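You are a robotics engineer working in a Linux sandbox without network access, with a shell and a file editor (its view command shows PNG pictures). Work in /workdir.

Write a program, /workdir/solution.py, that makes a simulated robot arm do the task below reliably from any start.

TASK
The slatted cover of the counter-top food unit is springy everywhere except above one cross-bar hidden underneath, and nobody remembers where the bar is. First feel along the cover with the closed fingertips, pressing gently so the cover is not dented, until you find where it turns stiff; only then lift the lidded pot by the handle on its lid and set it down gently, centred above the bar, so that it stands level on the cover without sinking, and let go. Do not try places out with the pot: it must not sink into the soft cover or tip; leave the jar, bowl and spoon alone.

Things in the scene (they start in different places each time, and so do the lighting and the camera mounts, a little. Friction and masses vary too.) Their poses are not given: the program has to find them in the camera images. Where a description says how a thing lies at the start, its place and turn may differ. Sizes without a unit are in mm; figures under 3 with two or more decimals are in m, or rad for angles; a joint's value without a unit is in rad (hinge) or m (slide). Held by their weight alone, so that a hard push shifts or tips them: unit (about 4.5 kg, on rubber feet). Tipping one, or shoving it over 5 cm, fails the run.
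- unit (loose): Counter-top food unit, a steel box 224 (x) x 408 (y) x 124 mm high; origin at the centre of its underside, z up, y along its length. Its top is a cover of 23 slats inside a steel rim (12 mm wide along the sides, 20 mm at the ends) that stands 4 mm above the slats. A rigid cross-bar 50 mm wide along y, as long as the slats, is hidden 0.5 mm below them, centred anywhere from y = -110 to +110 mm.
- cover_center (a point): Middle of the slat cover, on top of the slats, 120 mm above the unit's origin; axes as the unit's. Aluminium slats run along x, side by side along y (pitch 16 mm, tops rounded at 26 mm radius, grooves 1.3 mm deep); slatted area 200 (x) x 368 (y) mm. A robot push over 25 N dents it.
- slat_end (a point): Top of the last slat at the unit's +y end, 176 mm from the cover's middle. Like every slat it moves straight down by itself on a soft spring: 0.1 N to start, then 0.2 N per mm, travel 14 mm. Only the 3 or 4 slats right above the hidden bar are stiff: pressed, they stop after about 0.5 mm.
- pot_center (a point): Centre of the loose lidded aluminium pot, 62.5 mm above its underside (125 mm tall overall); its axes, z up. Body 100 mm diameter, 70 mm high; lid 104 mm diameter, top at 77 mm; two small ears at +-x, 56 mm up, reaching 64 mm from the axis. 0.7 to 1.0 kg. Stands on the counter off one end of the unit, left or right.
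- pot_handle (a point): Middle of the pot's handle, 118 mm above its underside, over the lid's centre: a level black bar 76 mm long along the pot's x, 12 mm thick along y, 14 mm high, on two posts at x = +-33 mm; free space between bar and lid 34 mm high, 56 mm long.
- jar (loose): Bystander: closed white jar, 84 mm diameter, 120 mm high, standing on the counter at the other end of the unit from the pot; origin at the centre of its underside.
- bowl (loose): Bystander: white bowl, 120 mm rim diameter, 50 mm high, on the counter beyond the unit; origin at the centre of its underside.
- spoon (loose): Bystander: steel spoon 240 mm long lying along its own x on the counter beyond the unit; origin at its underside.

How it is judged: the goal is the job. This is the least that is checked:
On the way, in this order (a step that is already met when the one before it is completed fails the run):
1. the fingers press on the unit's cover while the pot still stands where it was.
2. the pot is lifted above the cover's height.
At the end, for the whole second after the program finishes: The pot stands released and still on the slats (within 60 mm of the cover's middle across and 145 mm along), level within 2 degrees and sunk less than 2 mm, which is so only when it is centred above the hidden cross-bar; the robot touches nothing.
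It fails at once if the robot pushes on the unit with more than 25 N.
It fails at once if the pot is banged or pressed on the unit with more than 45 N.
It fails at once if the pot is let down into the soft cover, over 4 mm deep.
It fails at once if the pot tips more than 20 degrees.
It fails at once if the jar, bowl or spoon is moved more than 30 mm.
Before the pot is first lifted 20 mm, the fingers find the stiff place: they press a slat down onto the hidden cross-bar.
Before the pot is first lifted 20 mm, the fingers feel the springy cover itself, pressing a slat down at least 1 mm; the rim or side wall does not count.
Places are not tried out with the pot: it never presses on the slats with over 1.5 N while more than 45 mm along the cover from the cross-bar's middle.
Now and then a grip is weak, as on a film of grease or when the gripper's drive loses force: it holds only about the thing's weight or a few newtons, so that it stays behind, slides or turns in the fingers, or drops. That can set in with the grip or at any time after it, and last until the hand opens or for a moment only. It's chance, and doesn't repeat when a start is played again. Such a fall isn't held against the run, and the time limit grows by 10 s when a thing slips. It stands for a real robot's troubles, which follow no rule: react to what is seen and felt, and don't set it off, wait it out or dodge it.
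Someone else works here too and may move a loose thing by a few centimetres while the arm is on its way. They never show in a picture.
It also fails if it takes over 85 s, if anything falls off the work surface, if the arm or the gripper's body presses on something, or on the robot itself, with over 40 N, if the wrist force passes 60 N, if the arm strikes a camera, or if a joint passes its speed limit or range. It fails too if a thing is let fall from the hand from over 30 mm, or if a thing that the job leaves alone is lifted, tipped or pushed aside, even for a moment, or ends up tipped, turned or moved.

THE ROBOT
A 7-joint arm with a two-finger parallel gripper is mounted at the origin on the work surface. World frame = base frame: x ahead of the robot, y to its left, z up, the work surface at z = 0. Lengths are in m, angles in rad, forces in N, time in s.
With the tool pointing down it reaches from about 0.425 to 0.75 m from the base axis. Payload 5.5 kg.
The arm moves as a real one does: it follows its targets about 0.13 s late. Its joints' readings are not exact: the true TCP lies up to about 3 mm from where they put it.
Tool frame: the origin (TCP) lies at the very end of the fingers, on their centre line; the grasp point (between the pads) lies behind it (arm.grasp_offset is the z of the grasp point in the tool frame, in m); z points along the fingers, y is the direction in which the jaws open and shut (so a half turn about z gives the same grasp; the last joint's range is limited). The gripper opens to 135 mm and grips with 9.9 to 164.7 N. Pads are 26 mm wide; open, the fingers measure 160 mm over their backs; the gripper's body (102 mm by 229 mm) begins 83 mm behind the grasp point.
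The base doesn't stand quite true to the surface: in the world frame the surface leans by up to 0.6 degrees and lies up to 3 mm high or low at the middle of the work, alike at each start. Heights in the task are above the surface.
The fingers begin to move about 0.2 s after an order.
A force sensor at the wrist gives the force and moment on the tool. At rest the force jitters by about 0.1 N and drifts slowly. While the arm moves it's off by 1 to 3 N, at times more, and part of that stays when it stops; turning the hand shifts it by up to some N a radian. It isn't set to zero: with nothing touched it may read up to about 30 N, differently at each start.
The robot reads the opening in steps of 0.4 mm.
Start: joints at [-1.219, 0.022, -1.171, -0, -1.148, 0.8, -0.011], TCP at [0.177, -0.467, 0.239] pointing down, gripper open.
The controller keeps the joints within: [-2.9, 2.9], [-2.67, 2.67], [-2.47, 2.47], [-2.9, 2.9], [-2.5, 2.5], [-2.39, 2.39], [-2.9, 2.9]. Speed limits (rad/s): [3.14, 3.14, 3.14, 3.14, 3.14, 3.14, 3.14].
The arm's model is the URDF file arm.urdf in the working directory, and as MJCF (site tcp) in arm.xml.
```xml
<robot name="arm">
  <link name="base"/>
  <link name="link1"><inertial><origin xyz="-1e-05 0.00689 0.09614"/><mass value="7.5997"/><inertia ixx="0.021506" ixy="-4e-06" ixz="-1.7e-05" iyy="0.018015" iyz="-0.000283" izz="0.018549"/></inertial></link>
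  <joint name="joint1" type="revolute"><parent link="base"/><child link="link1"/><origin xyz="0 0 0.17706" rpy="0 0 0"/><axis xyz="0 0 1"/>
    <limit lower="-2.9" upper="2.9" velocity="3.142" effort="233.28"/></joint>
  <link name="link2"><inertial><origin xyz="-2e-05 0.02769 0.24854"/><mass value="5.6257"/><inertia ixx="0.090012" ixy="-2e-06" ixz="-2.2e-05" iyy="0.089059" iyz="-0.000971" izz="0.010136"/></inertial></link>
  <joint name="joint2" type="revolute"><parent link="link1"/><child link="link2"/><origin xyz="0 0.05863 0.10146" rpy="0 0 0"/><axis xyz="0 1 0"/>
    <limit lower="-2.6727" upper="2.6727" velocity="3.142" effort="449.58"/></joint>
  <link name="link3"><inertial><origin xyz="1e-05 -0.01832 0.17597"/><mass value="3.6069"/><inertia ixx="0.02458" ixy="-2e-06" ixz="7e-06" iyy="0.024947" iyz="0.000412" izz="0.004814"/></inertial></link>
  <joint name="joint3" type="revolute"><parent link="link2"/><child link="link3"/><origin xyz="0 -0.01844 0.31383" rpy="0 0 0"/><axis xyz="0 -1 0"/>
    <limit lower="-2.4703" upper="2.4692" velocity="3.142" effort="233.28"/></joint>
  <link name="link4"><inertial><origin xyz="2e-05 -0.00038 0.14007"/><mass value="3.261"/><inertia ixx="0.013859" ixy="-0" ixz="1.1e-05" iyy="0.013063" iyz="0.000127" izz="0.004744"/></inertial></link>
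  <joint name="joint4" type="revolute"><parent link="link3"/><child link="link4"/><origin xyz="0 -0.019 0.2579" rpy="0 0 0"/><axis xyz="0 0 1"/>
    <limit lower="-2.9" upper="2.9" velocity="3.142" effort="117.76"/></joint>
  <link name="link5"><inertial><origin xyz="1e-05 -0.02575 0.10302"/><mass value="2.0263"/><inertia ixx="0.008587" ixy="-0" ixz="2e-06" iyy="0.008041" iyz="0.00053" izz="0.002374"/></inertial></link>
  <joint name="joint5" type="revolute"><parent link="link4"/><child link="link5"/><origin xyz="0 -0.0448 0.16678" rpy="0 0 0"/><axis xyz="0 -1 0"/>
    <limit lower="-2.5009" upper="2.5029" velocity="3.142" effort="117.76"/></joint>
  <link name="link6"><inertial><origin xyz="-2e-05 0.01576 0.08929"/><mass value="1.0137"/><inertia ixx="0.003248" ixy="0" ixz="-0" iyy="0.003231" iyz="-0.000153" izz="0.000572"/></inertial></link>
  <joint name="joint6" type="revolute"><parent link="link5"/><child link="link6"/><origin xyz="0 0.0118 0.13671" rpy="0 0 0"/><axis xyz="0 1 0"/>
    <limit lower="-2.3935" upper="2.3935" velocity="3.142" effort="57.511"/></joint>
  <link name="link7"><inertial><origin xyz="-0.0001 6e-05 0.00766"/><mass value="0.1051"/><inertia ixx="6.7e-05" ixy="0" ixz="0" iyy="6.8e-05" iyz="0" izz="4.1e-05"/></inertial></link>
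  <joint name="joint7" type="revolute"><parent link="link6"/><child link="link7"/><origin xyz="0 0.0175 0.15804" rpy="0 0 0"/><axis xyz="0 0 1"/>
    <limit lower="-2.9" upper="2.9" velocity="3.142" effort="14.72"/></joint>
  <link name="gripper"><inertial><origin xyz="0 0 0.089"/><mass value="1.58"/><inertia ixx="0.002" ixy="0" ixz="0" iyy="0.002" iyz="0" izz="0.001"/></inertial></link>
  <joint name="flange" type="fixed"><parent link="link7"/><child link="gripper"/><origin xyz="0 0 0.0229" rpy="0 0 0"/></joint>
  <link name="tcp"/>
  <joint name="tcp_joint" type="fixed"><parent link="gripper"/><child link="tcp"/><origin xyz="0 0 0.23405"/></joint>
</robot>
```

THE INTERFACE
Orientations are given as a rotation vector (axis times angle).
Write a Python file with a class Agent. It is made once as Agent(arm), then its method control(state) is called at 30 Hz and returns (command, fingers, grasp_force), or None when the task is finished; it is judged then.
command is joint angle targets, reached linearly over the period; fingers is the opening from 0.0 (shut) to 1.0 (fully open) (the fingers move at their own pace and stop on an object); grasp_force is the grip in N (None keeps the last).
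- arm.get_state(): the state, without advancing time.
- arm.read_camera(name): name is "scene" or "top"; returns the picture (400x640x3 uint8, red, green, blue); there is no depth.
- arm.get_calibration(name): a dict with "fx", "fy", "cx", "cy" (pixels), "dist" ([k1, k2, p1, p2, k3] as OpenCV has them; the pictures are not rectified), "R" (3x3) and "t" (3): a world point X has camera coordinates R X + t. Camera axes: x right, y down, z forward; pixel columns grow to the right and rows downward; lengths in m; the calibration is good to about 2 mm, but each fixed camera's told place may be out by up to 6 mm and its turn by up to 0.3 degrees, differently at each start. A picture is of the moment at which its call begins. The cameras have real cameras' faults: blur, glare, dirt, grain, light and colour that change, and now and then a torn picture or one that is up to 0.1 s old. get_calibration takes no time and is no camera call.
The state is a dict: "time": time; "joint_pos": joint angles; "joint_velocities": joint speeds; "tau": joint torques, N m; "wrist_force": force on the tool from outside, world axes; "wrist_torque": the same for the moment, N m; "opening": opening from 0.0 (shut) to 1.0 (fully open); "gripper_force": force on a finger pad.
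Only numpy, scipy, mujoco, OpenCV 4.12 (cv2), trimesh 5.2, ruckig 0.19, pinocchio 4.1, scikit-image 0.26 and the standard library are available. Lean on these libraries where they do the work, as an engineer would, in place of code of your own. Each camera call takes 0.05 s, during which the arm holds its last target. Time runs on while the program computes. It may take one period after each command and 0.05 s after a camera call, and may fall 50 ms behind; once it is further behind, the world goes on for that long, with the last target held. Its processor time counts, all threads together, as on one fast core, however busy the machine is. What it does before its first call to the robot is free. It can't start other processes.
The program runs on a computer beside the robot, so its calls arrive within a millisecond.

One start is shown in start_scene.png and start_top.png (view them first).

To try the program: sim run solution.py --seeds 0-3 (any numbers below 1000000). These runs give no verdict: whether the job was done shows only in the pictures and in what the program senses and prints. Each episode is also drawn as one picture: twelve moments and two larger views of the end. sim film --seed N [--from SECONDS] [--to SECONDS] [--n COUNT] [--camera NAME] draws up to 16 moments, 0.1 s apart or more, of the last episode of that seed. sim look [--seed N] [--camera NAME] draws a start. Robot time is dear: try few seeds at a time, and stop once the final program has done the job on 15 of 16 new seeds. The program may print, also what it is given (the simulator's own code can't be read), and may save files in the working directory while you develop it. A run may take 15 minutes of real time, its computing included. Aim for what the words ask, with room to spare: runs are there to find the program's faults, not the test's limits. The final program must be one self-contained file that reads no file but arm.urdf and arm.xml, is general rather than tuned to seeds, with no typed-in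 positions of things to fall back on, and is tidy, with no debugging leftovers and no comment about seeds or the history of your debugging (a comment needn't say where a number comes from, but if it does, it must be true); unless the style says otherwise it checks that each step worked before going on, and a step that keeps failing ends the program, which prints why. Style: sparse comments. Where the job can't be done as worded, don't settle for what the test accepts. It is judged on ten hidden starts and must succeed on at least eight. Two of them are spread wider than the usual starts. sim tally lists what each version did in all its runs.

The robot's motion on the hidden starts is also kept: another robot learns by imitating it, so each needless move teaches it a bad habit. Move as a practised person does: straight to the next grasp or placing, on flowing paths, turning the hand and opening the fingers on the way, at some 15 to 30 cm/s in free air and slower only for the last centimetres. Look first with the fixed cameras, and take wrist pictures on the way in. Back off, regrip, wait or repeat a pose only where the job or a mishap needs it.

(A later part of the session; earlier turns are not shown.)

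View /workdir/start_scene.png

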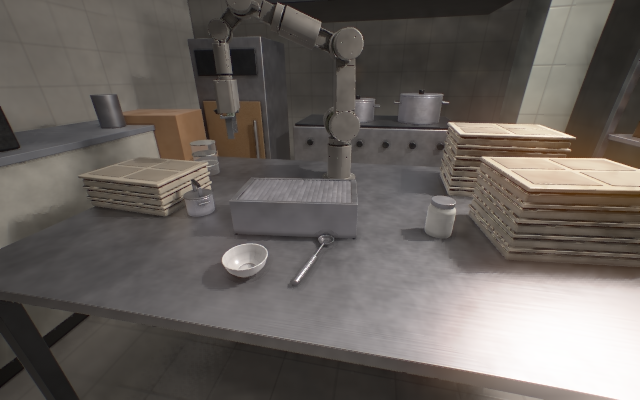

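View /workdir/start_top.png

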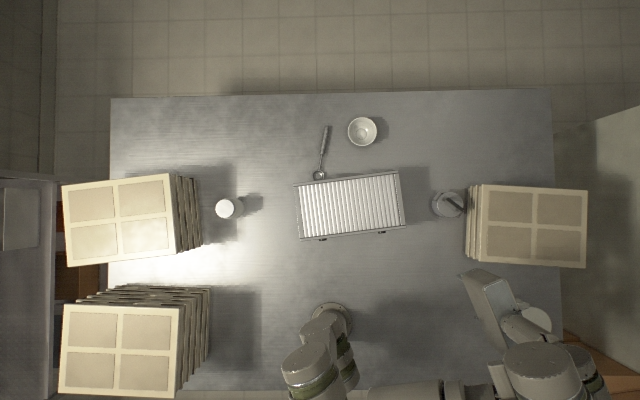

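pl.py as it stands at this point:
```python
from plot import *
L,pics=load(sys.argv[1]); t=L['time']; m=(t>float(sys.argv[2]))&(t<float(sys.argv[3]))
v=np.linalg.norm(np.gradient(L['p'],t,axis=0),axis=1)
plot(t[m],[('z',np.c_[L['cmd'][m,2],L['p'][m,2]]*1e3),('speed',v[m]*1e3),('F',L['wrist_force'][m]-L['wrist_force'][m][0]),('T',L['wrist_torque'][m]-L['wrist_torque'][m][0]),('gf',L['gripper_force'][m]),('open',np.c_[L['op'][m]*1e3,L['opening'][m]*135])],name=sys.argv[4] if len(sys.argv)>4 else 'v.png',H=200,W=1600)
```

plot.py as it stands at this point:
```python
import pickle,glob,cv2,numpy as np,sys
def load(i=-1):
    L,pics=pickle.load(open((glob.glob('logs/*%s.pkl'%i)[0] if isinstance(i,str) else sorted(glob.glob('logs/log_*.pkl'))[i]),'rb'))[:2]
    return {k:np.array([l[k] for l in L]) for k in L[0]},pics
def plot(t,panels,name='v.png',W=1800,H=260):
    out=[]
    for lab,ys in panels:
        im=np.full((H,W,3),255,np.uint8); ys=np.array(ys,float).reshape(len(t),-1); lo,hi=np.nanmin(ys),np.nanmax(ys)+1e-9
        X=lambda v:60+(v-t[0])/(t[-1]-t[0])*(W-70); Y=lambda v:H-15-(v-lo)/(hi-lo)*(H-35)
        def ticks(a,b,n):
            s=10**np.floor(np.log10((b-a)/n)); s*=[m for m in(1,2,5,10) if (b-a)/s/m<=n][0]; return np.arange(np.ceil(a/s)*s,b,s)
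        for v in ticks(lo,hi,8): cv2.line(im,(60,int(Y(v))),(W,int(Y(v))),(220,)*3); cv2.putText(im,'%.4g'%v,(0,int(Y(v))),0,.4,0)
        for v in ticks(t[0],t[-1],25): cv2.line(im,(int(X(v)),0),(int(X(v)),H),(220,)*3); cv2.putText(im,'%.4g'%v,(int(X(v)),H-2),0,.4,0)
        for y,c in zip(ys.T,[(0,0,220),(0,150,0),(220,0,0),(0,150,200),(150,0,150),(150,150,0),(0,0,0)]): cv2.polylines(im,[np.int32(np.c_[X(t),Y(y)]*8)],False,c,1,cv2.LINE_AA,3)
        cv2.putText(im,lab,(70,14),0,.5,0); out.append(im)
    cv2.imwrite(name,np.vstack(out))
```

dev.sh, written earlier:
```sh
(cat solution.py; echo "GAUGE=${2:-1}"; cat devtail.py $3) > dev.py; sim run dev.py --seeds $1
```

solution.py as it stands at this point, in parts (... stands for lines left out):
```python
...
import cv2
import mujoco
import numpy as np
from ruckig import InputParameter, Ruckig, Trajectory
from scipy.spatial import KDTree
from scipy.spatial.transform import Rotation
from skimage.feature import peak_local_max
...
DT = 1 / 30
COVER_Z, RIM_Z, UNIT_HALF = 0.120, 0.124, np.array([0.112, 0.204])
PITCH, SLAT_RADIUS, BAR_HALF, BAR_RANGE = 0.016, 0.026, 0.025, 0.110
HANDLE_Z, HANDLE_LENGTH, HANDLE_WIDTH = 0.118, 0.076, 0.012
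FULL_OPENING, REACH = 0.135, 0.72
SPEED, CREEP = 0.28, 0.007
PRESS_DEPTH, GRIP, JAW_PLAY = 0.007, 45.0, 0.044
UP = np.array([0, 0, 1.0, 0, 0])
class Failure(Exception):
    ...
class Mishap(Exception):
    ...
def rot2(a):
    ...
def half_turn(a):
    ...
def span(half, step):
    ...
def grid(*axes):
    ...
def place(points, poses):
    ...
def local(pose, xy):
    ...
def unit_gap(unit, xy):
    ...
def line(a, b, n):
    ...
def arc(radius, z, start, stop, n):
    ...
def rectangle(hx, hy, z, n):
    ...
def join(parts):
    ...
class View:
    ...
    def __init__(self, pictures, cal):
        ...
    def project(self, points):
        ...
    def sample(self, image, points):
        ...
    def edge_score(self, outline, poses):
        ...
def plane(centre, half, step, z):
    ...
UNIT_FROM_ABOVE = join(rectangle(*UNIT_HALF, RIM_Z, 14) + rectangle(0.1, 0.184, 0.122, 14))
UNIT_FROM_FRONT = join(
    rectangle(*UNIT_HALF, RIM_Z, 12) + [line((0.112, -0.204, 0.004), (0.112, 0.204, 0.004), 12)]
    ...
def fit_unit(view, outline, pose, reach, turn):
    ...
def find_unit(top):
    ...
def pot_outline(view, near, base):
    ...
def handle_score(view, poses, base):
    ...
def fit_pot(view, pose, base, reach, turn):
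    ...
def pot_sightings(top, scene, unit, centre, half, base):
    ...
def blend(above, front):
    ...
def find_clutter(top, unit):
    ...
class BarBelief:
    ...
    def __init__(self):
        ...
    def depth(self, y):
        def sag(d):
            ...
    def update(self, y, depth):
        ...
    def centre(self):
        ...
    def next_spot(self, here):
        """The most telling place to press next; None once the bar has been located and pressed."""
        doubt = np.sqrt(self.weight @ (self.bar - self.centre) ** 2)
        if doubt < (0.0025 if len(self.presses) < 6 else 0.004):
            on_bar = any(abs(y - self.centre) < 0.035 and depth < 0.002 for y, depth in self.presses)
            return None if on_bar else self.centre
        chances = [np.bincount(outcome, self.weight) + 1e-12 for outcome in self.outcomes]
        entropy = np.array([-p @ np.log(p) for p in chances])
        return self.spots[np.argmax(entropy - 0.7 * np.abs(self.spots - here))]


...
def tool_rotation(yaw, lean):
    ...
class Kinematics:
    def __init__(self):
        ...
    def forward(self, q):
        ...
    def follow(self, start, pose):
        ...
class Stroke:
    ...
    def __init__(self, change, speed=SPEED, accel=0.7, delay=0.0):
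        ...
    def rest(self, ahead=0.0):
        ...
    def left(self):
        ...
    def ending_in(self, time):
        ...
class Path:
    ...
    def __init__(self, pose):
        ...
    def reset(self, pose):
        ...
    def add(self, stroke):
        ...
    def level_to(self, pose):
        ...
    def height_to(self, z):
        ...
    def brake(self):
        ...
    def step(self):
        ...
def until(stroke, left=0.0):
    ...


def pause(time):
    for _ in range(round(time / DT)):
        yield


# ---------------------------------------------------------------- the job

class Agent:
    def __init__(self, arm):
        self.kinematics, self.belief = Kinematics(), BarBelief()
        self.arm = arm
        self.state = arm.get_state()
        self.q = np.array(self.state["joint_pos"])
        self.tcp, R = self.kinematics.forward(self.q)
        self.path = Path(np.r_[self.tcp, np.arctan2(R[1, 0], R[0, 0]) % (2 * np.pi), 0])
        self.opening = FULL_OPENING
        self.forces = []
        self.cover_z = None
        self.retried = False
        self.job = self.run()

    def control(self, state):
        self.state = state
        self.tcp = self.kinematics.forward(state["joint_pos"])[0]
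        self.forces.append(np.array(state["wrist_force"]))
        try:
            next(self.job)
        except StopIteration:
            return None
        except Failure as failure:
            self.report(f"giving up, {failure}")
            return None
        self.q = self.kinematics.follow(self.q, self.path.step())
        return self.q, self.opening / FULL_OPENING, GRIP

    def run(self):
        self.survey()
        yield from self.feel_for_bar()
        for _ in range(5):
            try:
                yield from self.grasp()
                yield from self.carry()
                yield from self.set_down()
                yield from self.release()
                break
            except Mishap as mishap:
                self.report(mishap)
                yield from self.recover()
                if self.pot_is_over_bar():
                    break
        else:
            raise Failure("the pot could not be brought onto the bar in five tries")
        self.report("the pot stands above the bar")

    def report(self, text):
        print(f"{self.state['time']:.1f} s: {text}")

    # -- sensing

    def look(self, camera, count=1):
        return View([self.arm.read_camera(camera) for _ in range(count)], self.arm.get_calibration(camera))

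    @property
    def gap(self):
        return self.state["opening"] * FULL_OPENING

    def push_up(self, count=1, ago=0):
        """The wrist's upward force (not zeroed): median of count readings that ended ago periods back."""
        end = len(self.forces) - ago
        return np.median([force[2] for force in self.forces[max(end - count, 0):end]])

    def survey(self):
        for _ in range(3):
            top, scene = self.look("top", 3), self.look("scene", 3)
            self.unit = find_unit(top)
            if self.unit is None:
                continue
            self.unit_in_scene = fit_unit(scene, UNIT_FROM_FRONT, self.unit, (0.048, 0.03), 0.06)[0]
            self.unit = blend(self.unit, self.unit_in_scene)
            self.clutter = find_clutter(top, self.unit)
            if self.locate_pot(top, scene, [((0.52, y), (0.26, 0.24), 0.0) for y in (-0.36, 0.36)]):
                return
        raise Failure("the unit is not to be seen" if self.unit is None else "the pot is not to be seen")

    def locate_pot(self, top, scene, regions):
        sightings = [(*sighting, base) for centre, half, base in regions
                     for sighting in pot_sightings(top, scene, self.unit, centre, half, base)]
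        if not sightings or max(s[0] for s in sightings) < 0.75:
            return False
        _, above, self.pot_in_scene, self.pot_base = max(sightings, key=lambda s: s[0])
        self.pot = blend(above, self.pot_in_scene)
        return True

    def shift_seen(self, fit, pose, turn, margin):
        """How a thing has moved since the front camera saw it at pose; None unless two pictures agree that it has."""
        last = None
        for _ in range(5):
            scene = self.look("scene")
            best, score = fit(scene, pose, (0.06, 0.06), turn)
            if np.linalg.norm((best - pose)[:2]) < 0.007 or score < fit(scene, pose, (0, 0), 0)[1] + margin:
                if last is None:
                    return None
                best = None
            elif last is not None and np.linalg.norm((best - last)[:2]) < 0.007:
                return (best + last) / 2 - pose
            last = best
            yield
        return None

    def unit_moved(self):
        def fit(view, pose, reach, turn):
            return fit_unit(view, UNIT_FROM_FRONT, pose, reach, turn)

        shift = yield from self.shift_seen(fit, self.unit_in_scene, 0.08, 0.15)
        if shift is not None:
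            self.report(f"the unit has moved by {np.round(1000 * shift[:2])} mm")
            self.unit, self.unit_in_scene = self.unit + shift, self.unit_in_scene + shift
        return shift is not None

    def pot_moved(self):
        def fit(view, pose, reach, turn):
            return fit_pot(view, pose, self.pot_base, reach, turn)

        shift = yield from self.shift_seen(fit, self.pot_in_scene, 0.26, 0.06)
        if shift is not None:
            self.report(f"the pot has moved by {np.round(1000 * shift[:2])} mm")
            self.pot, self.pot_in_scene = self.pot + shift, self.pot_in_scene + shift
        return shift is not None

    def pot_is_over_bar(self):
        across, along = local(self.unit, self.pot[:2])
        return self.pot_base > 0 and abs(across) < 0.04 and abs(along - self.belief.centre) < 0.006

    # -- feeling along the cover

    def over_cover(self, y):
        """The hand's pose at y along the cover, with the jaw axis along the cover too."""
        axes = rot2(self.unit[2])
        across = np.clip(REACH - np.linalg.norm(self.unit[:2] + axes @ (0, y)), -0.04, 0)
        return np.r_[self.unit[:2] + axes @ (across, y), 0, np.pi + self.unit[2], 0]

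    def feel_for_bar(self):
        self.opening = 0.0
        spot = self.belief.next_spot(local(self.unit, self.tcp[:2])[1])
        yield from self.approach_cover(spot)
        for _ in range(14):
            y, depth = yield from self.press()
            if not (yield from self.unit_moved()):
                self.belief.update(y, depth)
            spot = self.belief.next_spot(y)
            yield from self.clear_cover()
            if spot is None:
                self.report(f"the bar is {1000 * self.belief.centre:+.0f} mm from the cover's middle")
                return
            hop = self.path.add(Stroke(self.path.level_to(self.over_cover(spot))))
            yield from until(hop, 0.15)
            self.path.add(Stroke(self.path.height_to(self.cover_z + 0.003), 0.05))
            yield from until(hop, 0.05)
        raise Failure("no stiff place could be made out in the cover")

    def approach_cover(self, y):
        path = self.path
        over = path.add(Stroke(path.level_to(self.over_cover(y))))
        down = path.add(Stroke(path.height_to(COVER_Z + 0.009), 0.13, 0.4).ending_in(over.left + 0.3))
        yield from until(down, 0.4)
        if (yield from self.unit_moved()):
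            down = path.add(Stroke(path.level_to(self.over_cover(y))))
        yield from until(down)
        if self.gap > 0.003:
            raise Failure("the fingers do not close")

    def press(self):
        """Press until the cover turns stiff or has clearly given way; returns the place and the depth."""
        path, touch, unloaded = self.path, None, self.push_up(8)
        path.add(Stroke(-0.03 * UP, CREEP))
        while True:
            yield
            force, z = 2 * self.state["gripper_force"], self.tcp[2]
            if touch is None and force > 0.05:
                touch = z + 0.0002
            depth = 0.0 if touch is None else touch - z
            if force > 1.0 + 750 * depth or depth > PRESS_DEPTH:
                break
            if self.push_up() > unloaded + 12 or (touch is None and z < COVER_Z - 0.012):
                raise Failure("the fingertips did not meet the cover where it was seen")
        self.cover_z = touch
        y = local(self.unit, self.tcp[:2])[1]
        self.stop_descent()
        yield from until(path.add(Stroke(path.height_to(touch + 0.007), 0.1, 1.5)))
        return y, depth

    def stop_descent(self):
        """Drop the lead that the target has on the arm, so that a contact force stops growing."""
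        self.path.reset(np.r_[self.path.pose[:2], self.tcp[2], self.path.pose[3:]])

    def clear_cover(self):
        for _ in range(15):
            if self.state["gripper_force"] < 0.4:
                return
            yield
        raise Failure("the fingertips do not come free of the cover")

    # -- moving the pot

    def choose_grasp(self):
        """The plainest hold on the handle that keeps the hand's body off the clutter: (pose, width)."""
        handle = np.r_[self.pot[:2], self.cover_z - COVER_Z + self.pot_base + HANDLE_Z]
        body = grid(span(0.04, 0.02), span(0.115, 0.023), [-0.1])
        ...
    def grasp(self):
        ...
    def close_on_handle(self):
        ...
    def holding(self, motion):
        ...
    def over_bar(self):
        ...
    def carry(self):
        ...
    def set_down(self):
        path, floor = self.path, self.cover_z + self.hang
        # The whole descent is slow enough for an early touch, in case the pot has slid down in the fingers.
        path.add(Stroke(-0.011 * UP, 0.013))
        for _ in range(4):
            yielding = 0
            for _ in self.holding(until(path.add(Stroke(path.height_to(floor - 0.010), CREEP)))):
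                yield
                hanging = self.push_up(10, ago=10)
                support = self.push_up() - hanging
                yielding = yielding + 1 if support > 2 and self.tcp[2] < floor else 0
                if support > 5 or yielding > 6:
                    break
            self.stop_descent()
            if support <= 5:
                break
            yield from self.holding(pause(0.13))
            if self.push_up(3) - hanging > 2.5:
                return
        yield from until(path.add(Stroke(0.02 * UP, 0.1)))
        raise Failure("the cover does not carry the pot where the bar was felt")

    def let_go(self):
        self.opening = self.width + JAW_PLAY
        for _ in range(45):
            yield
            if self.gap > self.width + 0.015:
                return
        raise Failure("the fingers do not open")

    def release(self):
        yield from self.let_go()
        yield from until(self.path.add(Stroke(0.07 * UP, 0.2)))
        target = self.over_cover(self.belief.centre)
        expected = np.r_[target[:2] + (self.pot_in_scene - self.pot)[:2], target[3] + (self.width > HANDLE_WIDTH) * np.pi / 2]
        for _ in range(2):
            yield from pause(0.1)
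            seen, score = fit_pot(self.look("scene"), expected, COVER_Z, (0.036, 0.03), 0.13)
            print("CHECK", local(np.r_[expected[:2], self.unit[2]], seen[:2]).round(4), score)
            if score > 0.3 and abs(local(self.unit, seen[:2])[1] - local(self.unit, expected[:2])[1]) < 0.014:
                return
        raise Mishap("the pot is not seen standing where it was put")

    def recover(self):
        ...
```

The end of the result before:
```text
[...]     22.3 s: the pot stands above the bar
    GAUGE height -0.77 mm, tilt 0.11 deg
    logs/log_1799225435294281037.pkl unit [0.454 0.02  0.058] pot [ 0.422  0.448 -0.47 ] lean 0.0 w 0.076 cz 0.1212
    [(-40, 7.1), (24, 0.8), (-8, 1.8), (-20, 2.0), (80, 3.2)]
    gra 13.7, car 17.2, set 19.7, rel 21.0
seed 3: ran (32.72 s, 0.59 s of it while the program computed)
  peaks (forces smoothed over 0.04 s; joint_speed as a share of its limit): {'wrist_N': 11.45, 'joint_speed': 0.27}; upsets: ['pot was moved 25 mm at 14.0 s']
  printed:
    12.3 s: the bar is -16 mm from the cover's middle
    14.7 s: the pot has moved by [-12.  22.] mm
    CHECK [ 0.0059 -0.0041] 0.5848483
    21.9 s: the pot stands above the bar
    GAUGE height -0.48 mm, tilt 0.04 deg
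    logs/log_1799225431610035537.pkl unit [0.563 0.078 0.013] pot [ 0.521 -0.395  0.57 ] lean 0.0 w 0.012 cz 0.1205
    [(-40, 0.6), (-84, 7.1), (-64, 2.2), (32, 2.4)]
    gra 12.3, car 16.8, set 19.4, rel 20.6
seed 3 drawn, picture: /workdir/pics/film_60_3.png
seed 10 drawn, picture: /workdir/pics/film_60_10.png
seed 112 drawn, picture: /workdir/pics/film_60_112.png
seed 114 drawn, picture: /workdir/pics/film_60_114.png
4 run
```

```bash
cd /workdir; sim film --seed 114 --from 15.4 --to 19.9 --n 16; cat > t8.py <<'E'
from solution import *
import solution as S
def true(y,c,off,tip,rng):
    sag=lambda d:.026-np.sqrt(.026**2-np.clip(d,0,.026)**2)
    s=off+.016*np.arange(-13,14); return min((.0008+sag(abs(s-c)-.025)+sag(abs(s-y)-tip)).min()*rng.normal(1,.04)+rng.normal(0,.00015),S.PRESS_DEPTH+.0001)
class B2(BarBelief):
    def next_spot(s,here):
        r=super().next_spot(here)
        if s.first and not s.presses: return s.first
        return r
for cap,first,edges in[(.007,None,None),(.007,-.056,None),(.007,-.056,(.0025,.0045,.0069)),(.007,None,(.0025,.0045,.0069)),(.007,None,(.0025,.0069)),(.007,-.056,(.003,.0069)),(.008,-.056,(.0028,.005,.0079)),(.008,None,(.003,.0079)),(.007,-.064,(.003,.0069))]:
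    S.PRESS_DEPTH=cap; B=B2(); B.first=first; W0=B.weight.copy(); rng=np.random.default_rng(0); E=[];N=[];T=[];F=[]
    if edges: B.outcomes=[np.digitize(B.depth(y),edges) for y in B.spots]
    for i in range(250):
        B.weight[:]=W0; B.presses=[]
        off=rng.normal(0,.005); c=rng.uniform(-.11,.11)+off; tip=rng.uniform(.01,.012); y=-.4
        while len(B.presses)<14:
            y=B.next_spot(y)
            if y is None: break
            B.update(y,true(y,c,off,tip,rng))
        P=np.array(B.presses); E.append(B.centre-c); N.append(len(P)); T.append(np.abs(np.diff(P[:,0])).sum()); F.append(1.3*len(P)+P[:,1].sum()/.007+T[-1]/.28)
    print(cap,first,P[0,0],edges,'%.2f %.2f'%(np.std(E)*1e3,np.abs(E).max()*1e3),np.mean(N),np.bincount(N),'%.3f %.1f'%(np.mean(T),np.mean(F)))
E
python t8.py
```

```text
picture: /workdir/pics/part_1_114.png
0.007 None -0.04 None 0.91 2.82 4.884 [  0   0   0  13  79 108  27  20   3] 0.215 9.8
0.007 -0.056 -0.056 None 0.94 2.77 4.864 [  0   0   0  14  74 110  36  16] 0.202 9.6
0.007 -0.056 -0.056 (0.0025, 0.0045, 0.0069) 0.85 2.62 4.928 [  0   0   0   6  81 108  38  14   3] 0.204 9.9
0.007 None -0.04 (0.0025, 0.0045, 0.0069) 0.98 4.03 4.968 [ 0  0  0 11 93 88 27 23  3  4  0  0  0  0  1] 0.209 10.1
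0.007 None -0.044 (0.0025, 0.0069) 1.13 3.35 5.132 [ 0  0  0 12 90 61 38 40  7  2] 0.178 10.2
0.007 -0.056 -0.056 (0.003, 0.0069) 1.03 3.03 5.06 [ 0  0  0  5 78 94 46 24  3] 0.185 10.2
0.008 -0.056 -0.056 (0.0028, 0.005, 0.0079) 0.95 2.89 4.744 [  0   0   0  10 113  72  41  14] 0.188 9.8
0.008 None -0.04 (0.003, 0.0079) 0.96 3.14 5.12 [ 0  0  0  8 94 66 41 32  6  1  0  1  1] 0.166 10.6
0.007 -0.064 -0.064 (0.003, 0.0069) 0.99 3.24 5.136 [ 0  0  0  6 70 90 53 30  1] 0.196 10.4
```

View /workdir/pics/part_1_114.png

```bash
cd /workdir; python pl.py 281037 0 22.5; python pl.py 035537 11 22 v2.png
```

View /workdir/v.png

View /workdir/v2.png

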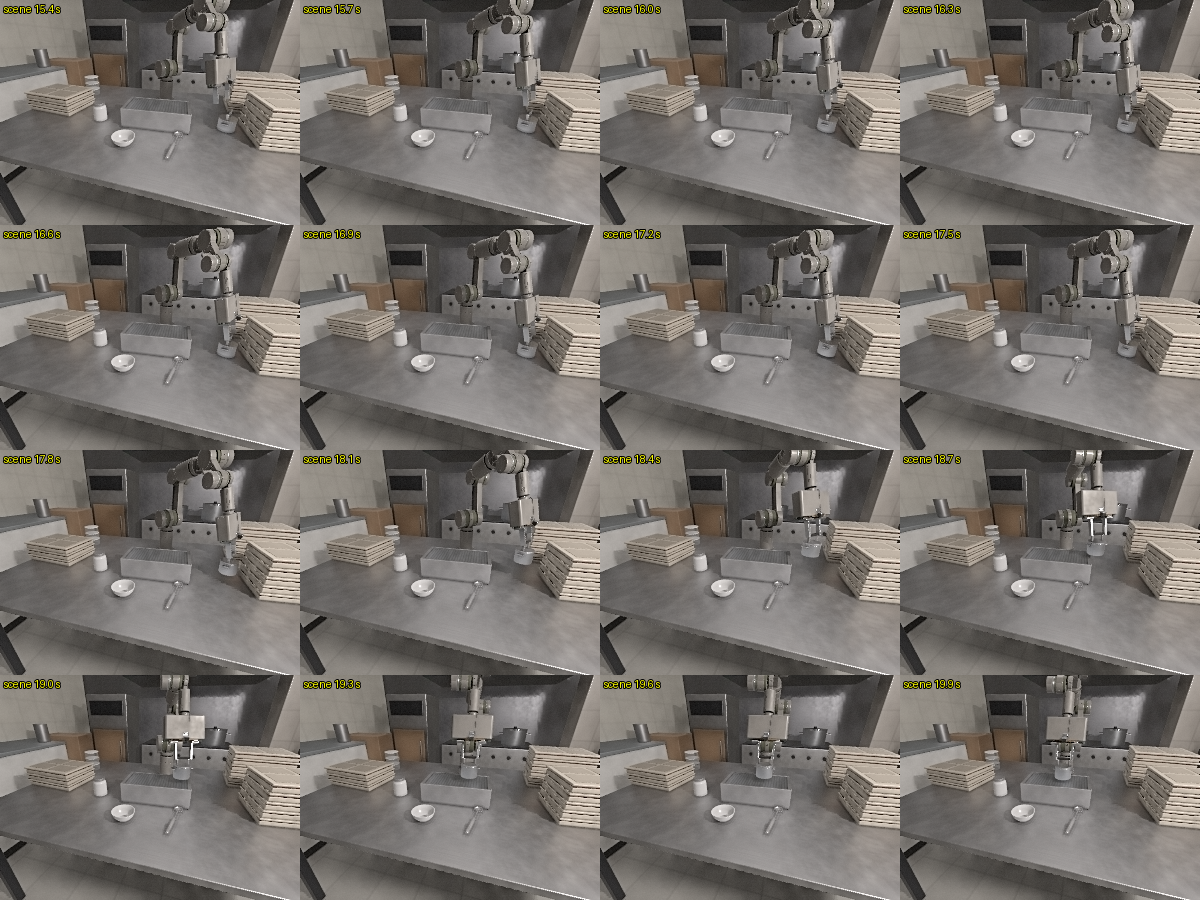

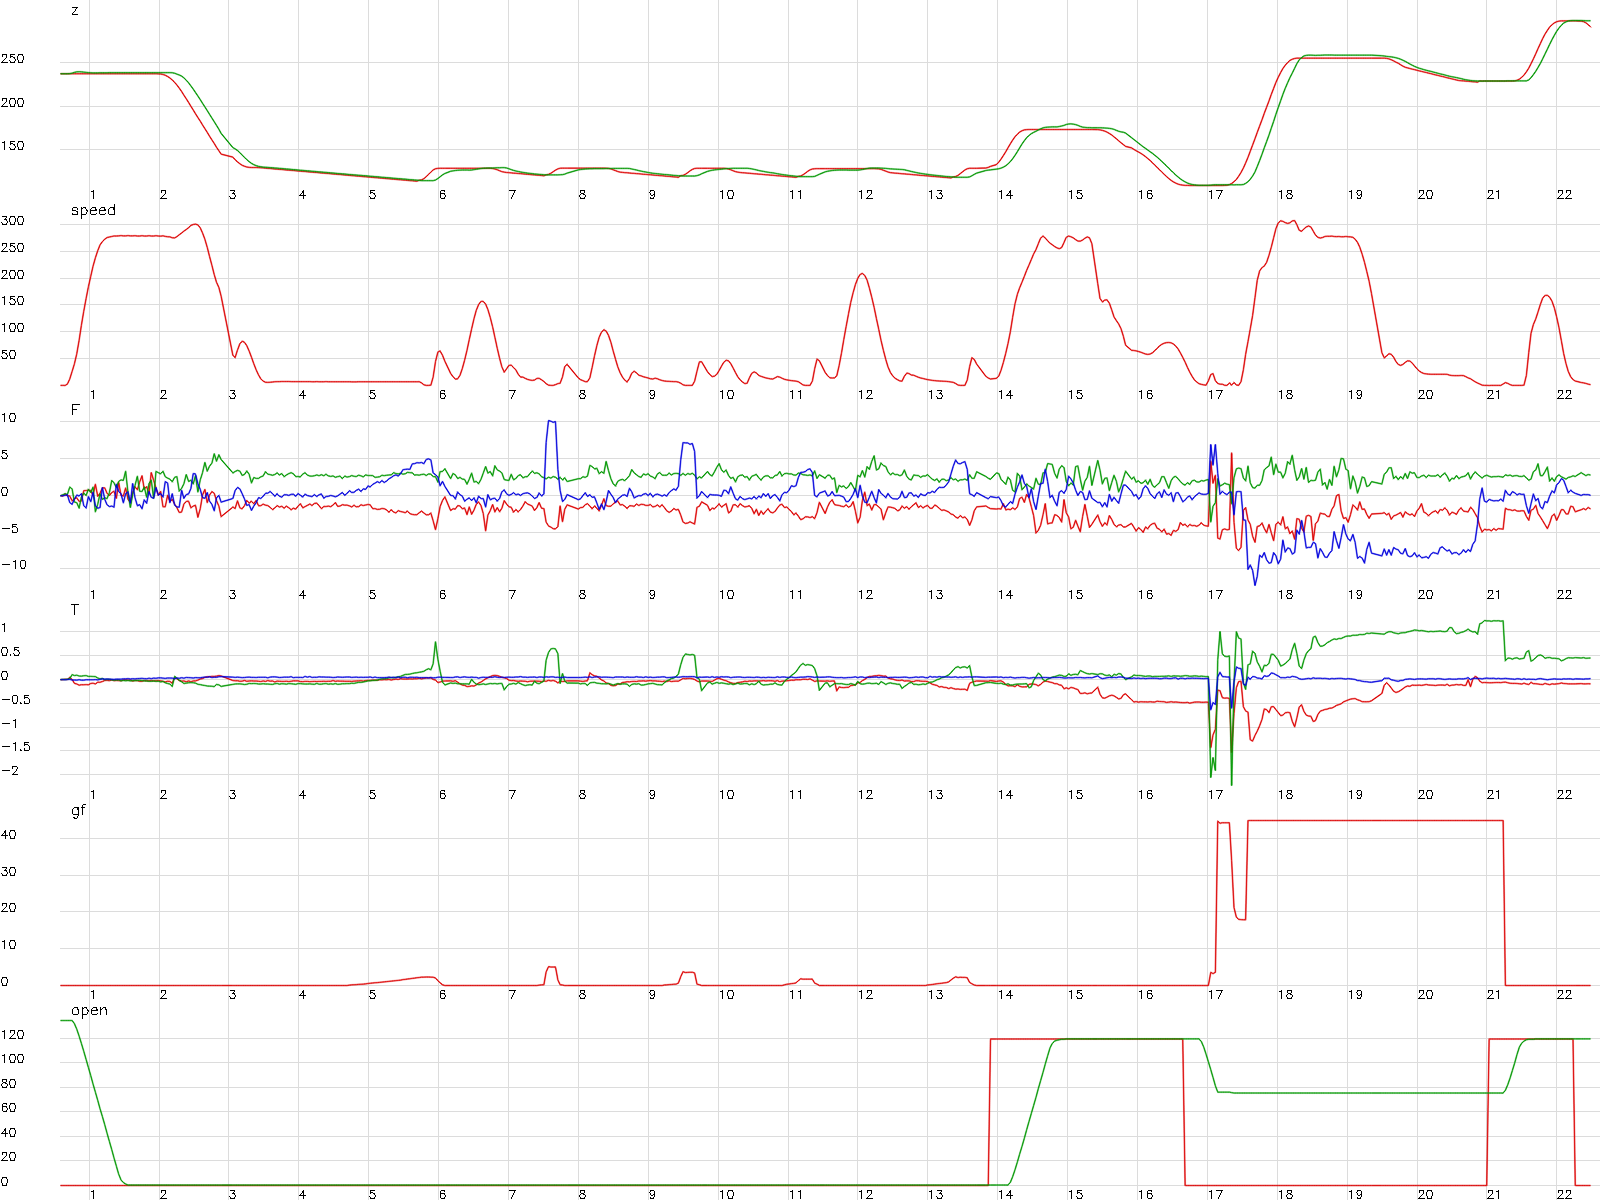

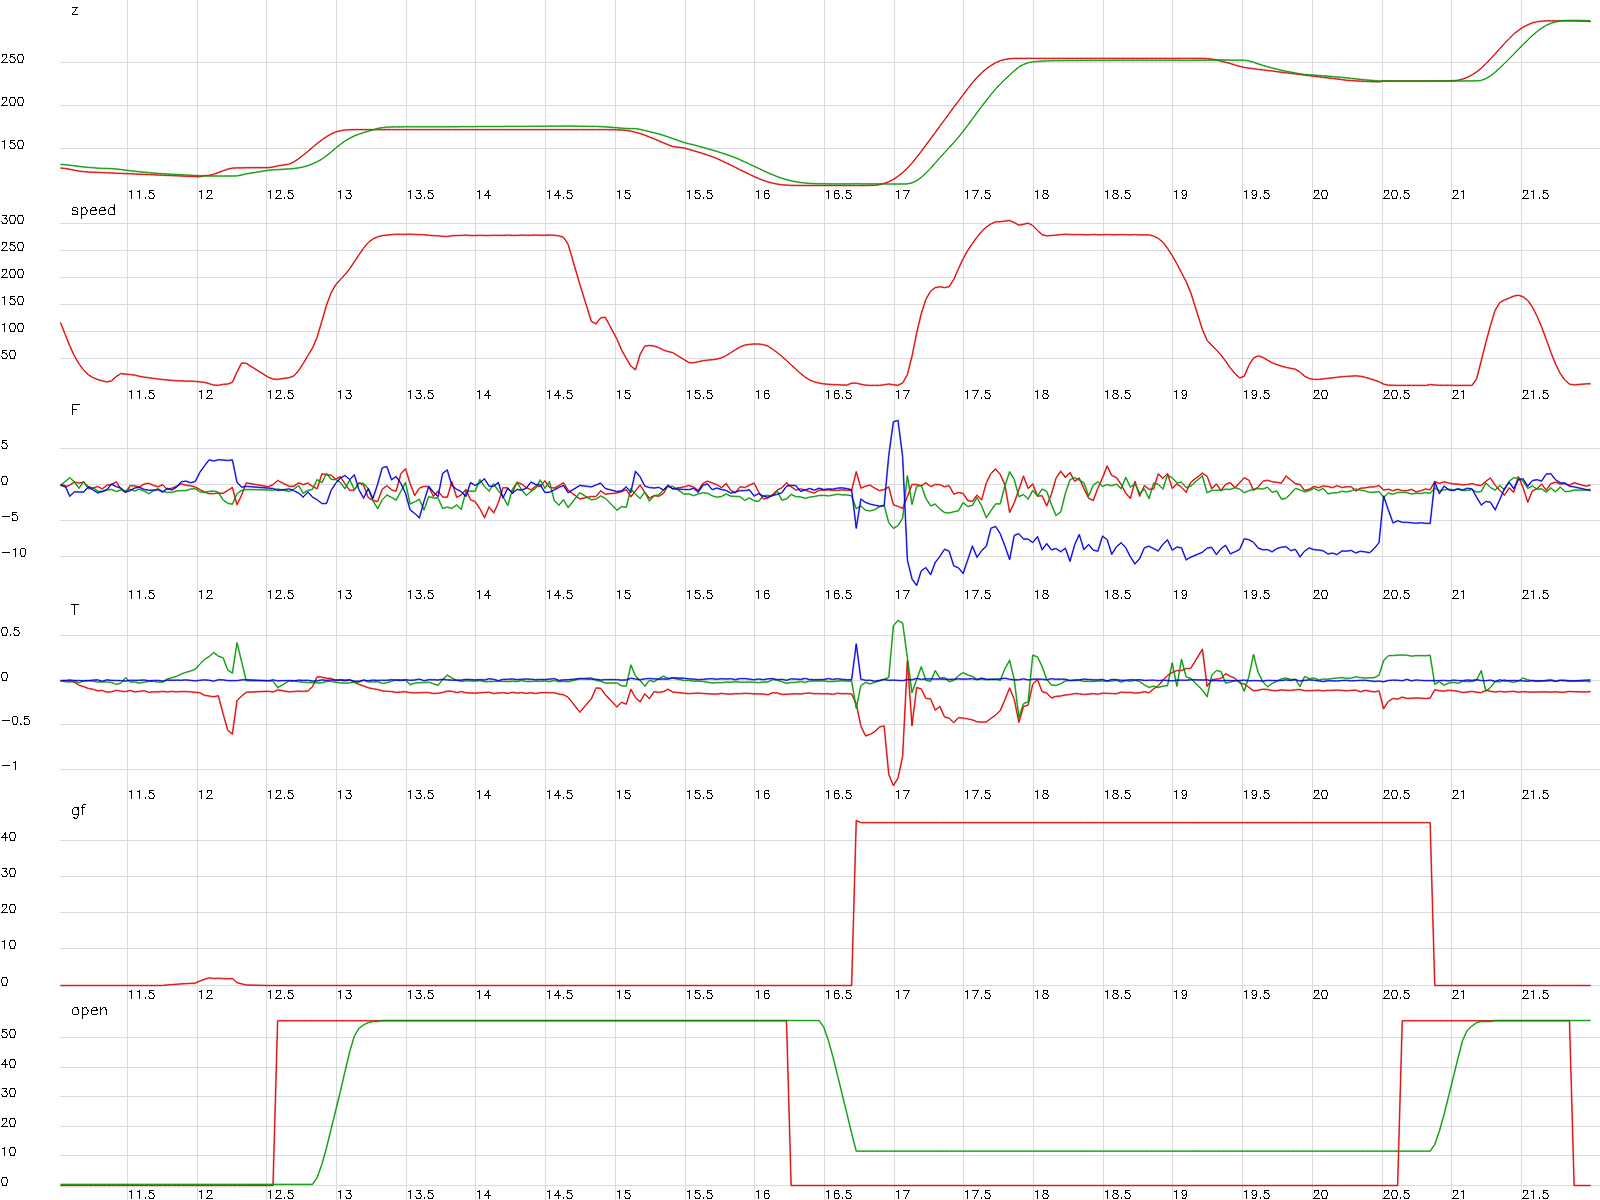

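```bash
cd /workdir; python - <<'E'
from plot import *
np.set_printoptions(precision=2,suppress=True,linewidth=200)
ims=[]
for f in('281037','455391','045273'):
    L,pics=load(f); t=L['time']
    i=np.where(L['tag']=='release')[0][0]
    for a in(-25,-15,0,3,15,25,60): print(f,t[i+a].round(2),L['wrist_force'][i+a:i+a+3].mean(0),L['wrist_torque'][i+a:i+a+3].mean(0))
    print('press',L['wrist_force'][110:114].mean(0),L['wrist_torque'][110:114].mean(0))
    sc=[p for p in pics if p[1]=='scene']
    ims.append(np.hstack([cv2.resize(cv2.normalize(p[2][90:260,250:(520 if j==0 else 420),::-1],None,0,255,32),None,fx=3,fy=3,interpolation=cv2.INTER_CUBIC) for j,p in enumerate(sc[-4:-1])]))
cv2.imwrite('v.png',np.vstack(ims))
E
```

View /workdir/v.png

```text
281037 20.19 [-0.68  3.71 -4.91] [-0.23  1.05  0.05]
281037 20.52 [-0.74  3.49 -4.9 ] [-0.22  1.02  0.05]
281037 21.02 [-3.08  3.63  2.31] [-0.18  1.27  0.06]
281037 21.12 [-3.02  3.63  2.3 ] [-0.17  1.27  0.06]
281037 21.52 [-1.2   3.45  1.74] [-0.2   0.58  0.05]
281037 21.86 [-2.12  3.79  2.8 ] [-0.21  0.5   0.04]
281037 23.08 [-1.51  4.1   2.92] [-0.14  0.58  0.06]
press [0.07 3.77 2.79] [-0.14 -0.05  0.09]
455391 22.17 [ 10.11  -1.79 -16.3 ] [-0.14 -1.07 -0.28]
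455391 22.5 [ 10.53  -1.5  -16.65] [-0.12 -1.07 -0.28]
455391 23.0 [  9.69  -2.08 -11.11] [-0.16 -0.58 -0.26]
455391 23.1 [  9.69  -2.11 -11.09] [-0.17 -0.58 -0.26]
455391 23.5 [ 9.75 -1.83 -9.34] [-0.19 -0.47 -0.28]
455391 23.83 [11.05 -2.24 -7.99] [-0.19 -0.5  -0.28]
455391 25.05 [10.8  -1.62 -8.07] [-0.16 -0.55 -0.29]
press [11.37 -1.68 -8.53] [-0.23  0.11 -0.31]
045273 29.09 [ 4.49 14.39  0.04] [-0.09  0.49  0.14]
045273 29.42 [ 4.65 14.67  0.76] [-0.09  0.5   0.14]
045273 29.92 [ 3.83 14.08  7.53] [-0.04  0.35  0.13]
045273 30.02 [ 4.11 13.89  7.93] [-0.09  0.27  0.12]
045273 30.42 [ 4.5  14.27  8.41] [-0.1   0.21  0.14]
045273 30.76 [ 4.58 14.08 10.55] [-0.1   0.21  0.14]
045273 31.98 [ 4.31 14.76  8.74] [-0.1   0.23  0.14]
press [ 4.05 14.76  9.79] [-0.02 -0.11  0.19]
```

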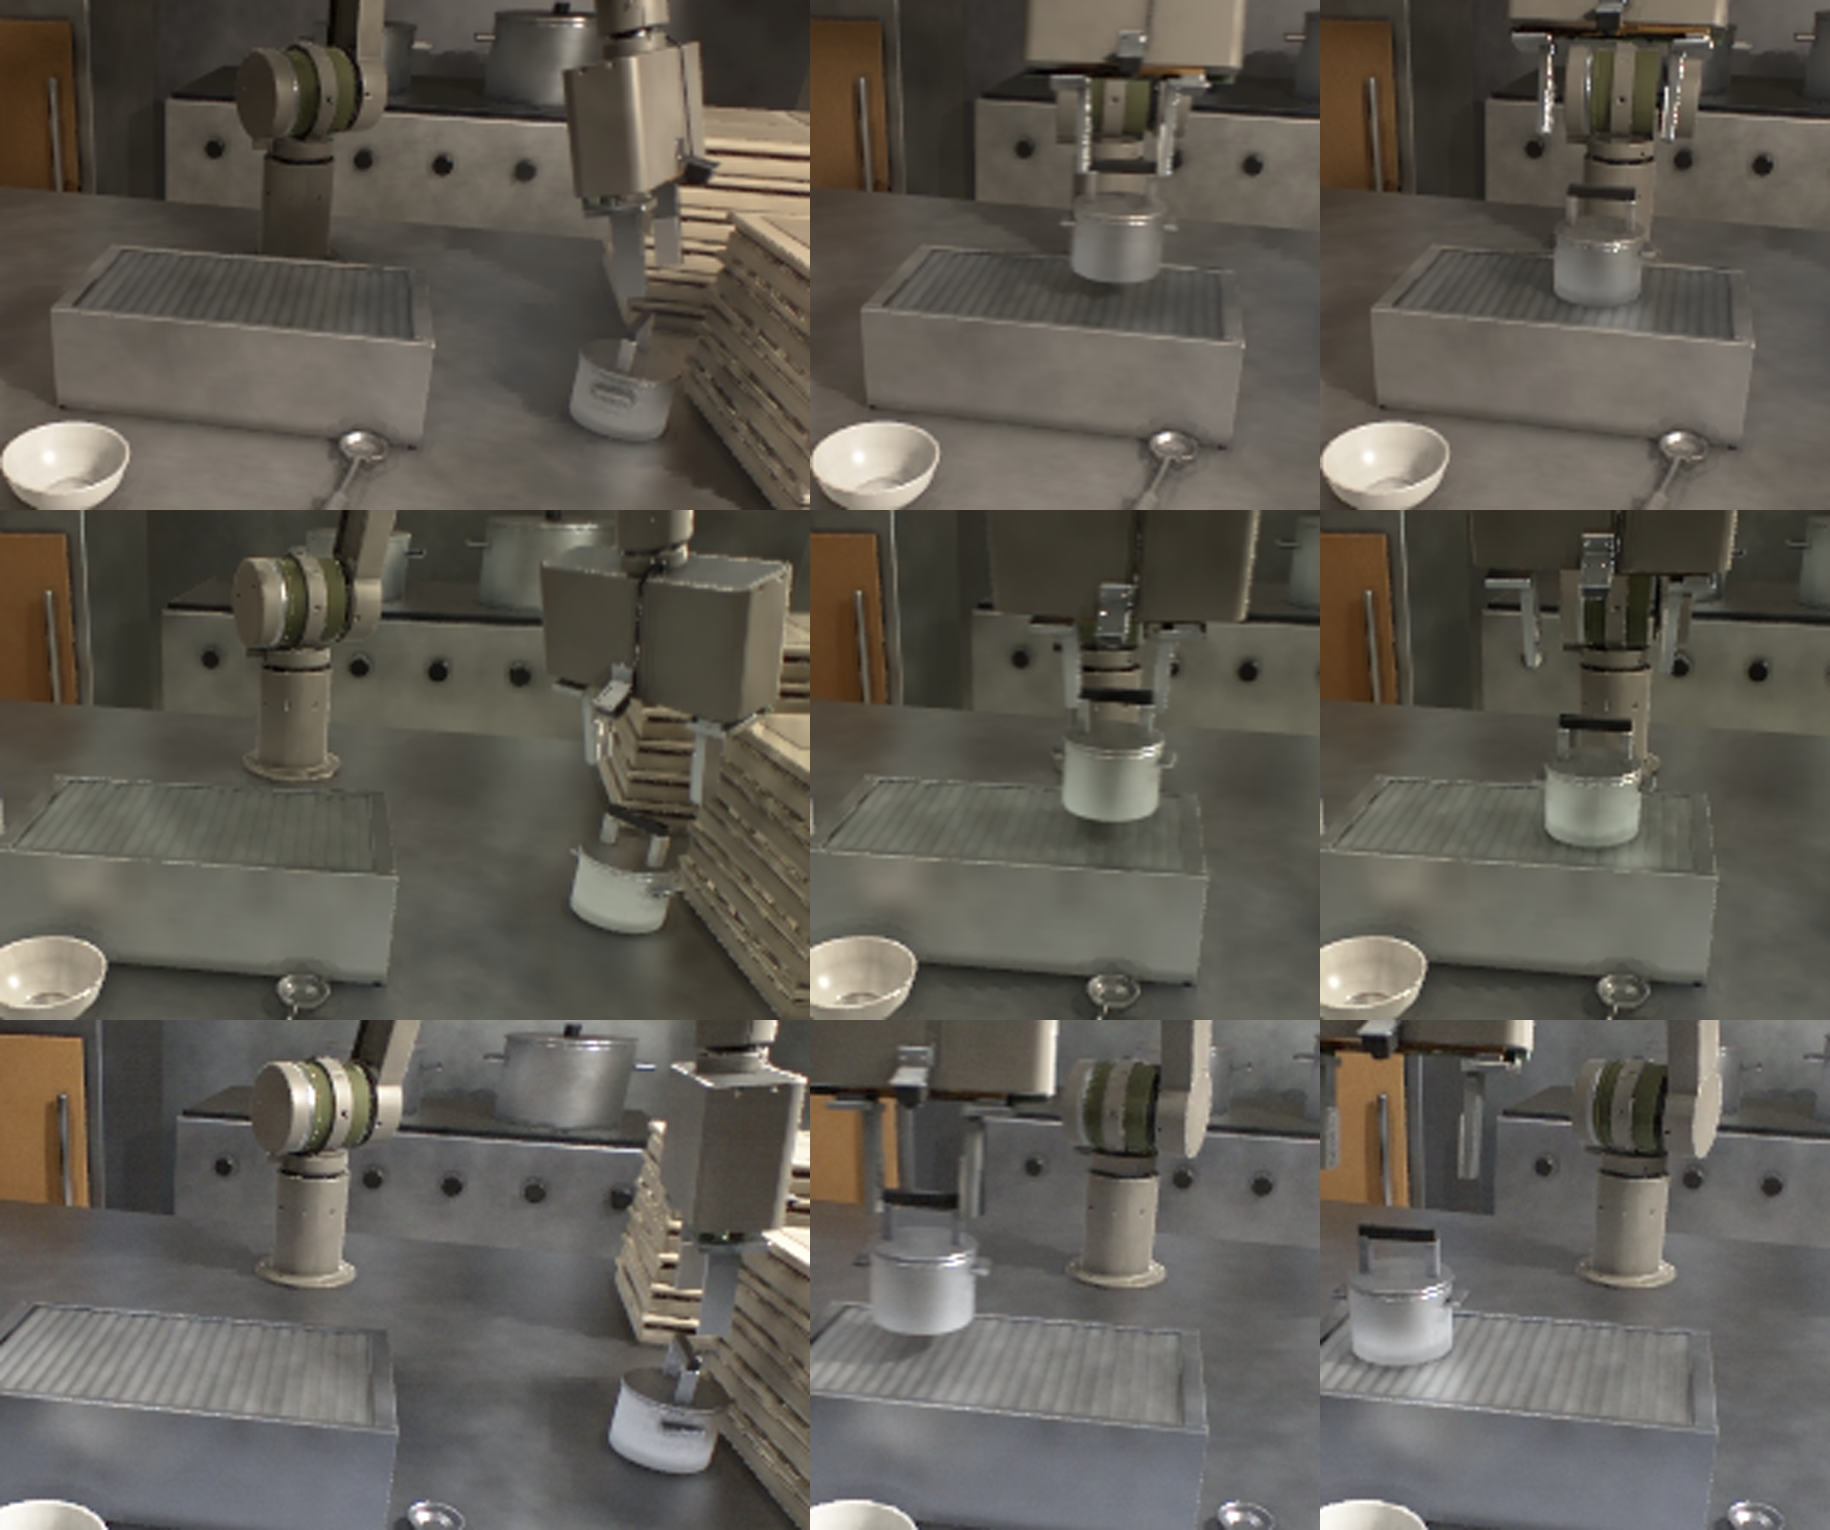

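```bash
cd /workdir; python - <<'E'
exec(open('ed.py').read())
rep("""        doubt = np.sqrt""","""        if not self.presses:
            return np.copysign(BAR_RANGE / 2, here)
        doubt = np.sqrt""")
rep("""# ---------------------------------------------------------------- the job
""","""def wait_for(condition, time, failure):
    for _ in range(round(time / DT)):
        if condition():
            return
        yield
    raise Failure(failure)


# ---------------------------------------------------------------- the job
""")
between("    def feel_for_bar","    # -- moving the pot",'''    def feel_for_bar(self):
        path, self.opening = self.path, 0.0
        spot = self.belief.next_spot(local(self.unit, self.tcp[:2])[1])
        over = path.add(Stroke(path.level_to(self.over_cover(spot))))
        yield from until(path.add(Stroke(path.height_to(COVER_Z + 0.009), 0.13, 0.4).ending_in(over.left + 0.3)))
        yield from wait_for(lambda: self.gap < 0.003, 1.0, "the fingers do not close")
        for _ in range(14):
            if (yield from self.unit_moved()):
                yield from until(path.add(Stroke(path.level_to(self.over_cover(spot)))))
            y, depth = yield from self.press()
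            self.belief.update(y, depth)
            spot = self.belief.next_spot(y)
            path.add(Stroke(path.height_to(self.cover_z + (0.052 if spot is None else 0.007)), 0.15, 1.5))
            yield from wait_for(lambda: self.state["gripper_force"] < 0.4, 1.0, "the fingertips stick to the cover")
            if spot is None:
                self.report(f"the bar is {1000 * self.belief.centre:+.0f} mm from the cover's middle")
                return
            over = path.add(Stroke(path.level_to(self.over_cover(spot))))
            yield from until(over, 0.15)
            yield from wait_for(lambda: self.tcp[2] > self.cover_z + 0.001, 1.0, "the hand does not rise")
            yield from until(path.add(Stroke(path.height_to(self.cover_z + 0.003), 0.05)), 0.12)
        raise Failure("no stiff place could be made out in the cover")

    def press(self):
        """Press until the cover turns stiff or has clearly given way; returns the place and the depth."""
        touch, unloaded = None, self.push_up(8)
        self.path.add(Stroke(-0.03 * UP, CREEP))
        while True:
            yield
            force, z = 2 * self.state["gripper_force"], self.tcp[2]
            if touch is None and force > 0.05:
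                touch = z + 0.0002
            depth = 0.0 if touch is None else touch - z
            # The springs of the few slats under the fingertips stay below this line.
            if force > 1.0 + 750 * depth or depth > PRESS_DEPTH:
                break
            if self.push_up() > unloaded + 12 or not self.path.strokes or (touch is None and z < COVER_Z - 0.012):
                raise Failure("the fingertips did not meet the cover where it was seen")
        self.stop_descent()
        self.cover_z = touch
        return local(self.unit, self.tcp[:2])[1], depth

    def stop_descent(self):
        """Drop the lead that the target has on the arm, so that a contact force stops growing."""
        self.path.reset(np.r_[self.path.pose[:2], self.tcp[2], self.path.pose[3:]])

''')
rep("""            yielding = 0
""","""            firm_until = None
""")
rep("""                yielding = yielding + 1 if support > 2 and self.tcp[2] < floor else 0
                if support > 5 or yielding > 6:
""","""                if support < 2 or firm_until is None:
                    firm_until = min(self.tcp[2], floor) - 0.0016
                if support > 5 or self.tcp[2] < firm_until:
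""")
s=s.replace("firm_until","lowest")
between("        for _ in range(45):","    def release",'''        yield from wait_for(lambda: self.gap > self.width + 0.015, 1.5, "the fingers do not open")

''')
rep("[1]) < 0.014:","[1]) < 0.018:")
save()
E
cat > drop.py <<'E'

_B=Agent
class Agent(_B):
    t0=None
    def control(s,st):
        r=super().control(st)
        if r is None: return r
        if s.t0 is None and s.tag=='carry' and s.tcp[2]>.2:
            k=int(abs(s.cal['top']['t'][0])*1e6)%1
            ahead=s.path.pose[:2]+s.path.velocity[:2]*.2
            if TRIG(s,ahead): s.t0=st['time']; print('DROP at',s.t0)
        if s.t0 is not None and st['time']<s.t0+.13: return r[0],(s.width+.02)/.135,r[2]
        return r
E
(cat drop.py; echo "TRIG=lambda s,a: abs(local(s.unit,a)[1]-s.belief.centre)<.085") > d1.py; sh dev.sh 20,21 1 d1.py
(cat drop.py; echo "TRIG=lambda s,a: True") > d1.py; sh dev.sh 22 1 d1.py
```

```text
seed 20: ran (25.96 s, 1.01 s of it while the program computed)
  peaks (forces smoothed over 0.04 s; joint_speed as a share of its limit): {'wrist_N': 13.3, 'joint_speed': 0.2}; upsets: ['pot was moved 26 mm at 15.2 s']
  printed:
    14.2 s: the bar is -96 mm from the cover's middle
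    15.9 s: the pot has moved by [-23.  16.] mm
    DROP at 19.5417
    20.1 s: the pot slipped out of the fingers
    24.0 s: giving up, the pot is not to be seen standing anywhere near
    logs/log_1799225875587126443.pkl unit [ 0.58   0.045 -0.008] pot [ 0.422 -0.442  0.378] lean 0.0 w 0.076 cz 0.1203
    [(-55, 1.4), (-76, 0.8), (-32, 7.1), (-44, 3.4), (-148, 3.2)]
    gra 14.2, car 18.0, rec 20.1
seed 21: ran (33.29 s, 0.96 s of it while the program computed)
  peaks (forces smoothed over 0.04 s; joint_speed as a share of its limit): {'wrist_N': 11.16, 'joint_speed': 0.34}
  printed:
    23.1 s: the bar is -113 mm from the cover's middle
    DROP at 27.2083
    27.7 s: the pot slipped out of the fingers
    31.4 s: giving up, the pot is not to be seen standing anywhere near
    logs/log_1799225881196692262.pkl unit [0.566 0.037 0.13 ] pot [ 0.429 -0.309  0.675] lean 0.0 w 0.012 cz 0.1205
    [(-55, 7.1), (8, 7.2), (44, 7.1), (60, 7.1), (-64, 2.3), (-56, 6.9), (-149, 0.9), (-112, 0.6)]
    gra 23.1, car 26.1, rec 27.7
seed 20 drawn, picture: /workdir/pics/film_62_20.png
seed 21 drawn, picture: /workdir/pics/film_62_21.png
2 run
seed 22: ran (44.55 s, 0.5 s of it while the program computed)
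  peaks (forces smoothed over 0.04 s; joint_speed as a share of its limit): {'wrist_N': 9.5, 'joint_speed': 0.52}
  printed:
    14.5 s: the bar is +73 mm from the cover's middle
    18.0 s: the pot slipped out of the fingers
    DROP at 21.3917
    21.9 s: the pot slipped out of the fingers
    CHECK [ 0.026  -0.0002] 0.3742049
    33.7 s: the pot stands above the bar
    GAUGE height -0.40 mm, tilt 0.03 deg
    logs/log_1799225940349020676.pkl unit [0.419 0.002 0.008] pot [0.382 0.31  0.34 ] lean 0.0 w 0.012 cz 0.1210
    [(-55, 7.1), (8, 7.1), (44, 1.0), (24, 2.7), (124, 3.2)]
    gra 14.5, car 17.6, rec 18.0, gra 18.6, car 20.6, rec 21.9, gra 24.5, car 28.7, set 30.8, rel 32.5
seed 22 drawn, picture: /workdir/pics/film_63_22.png
1 run
```

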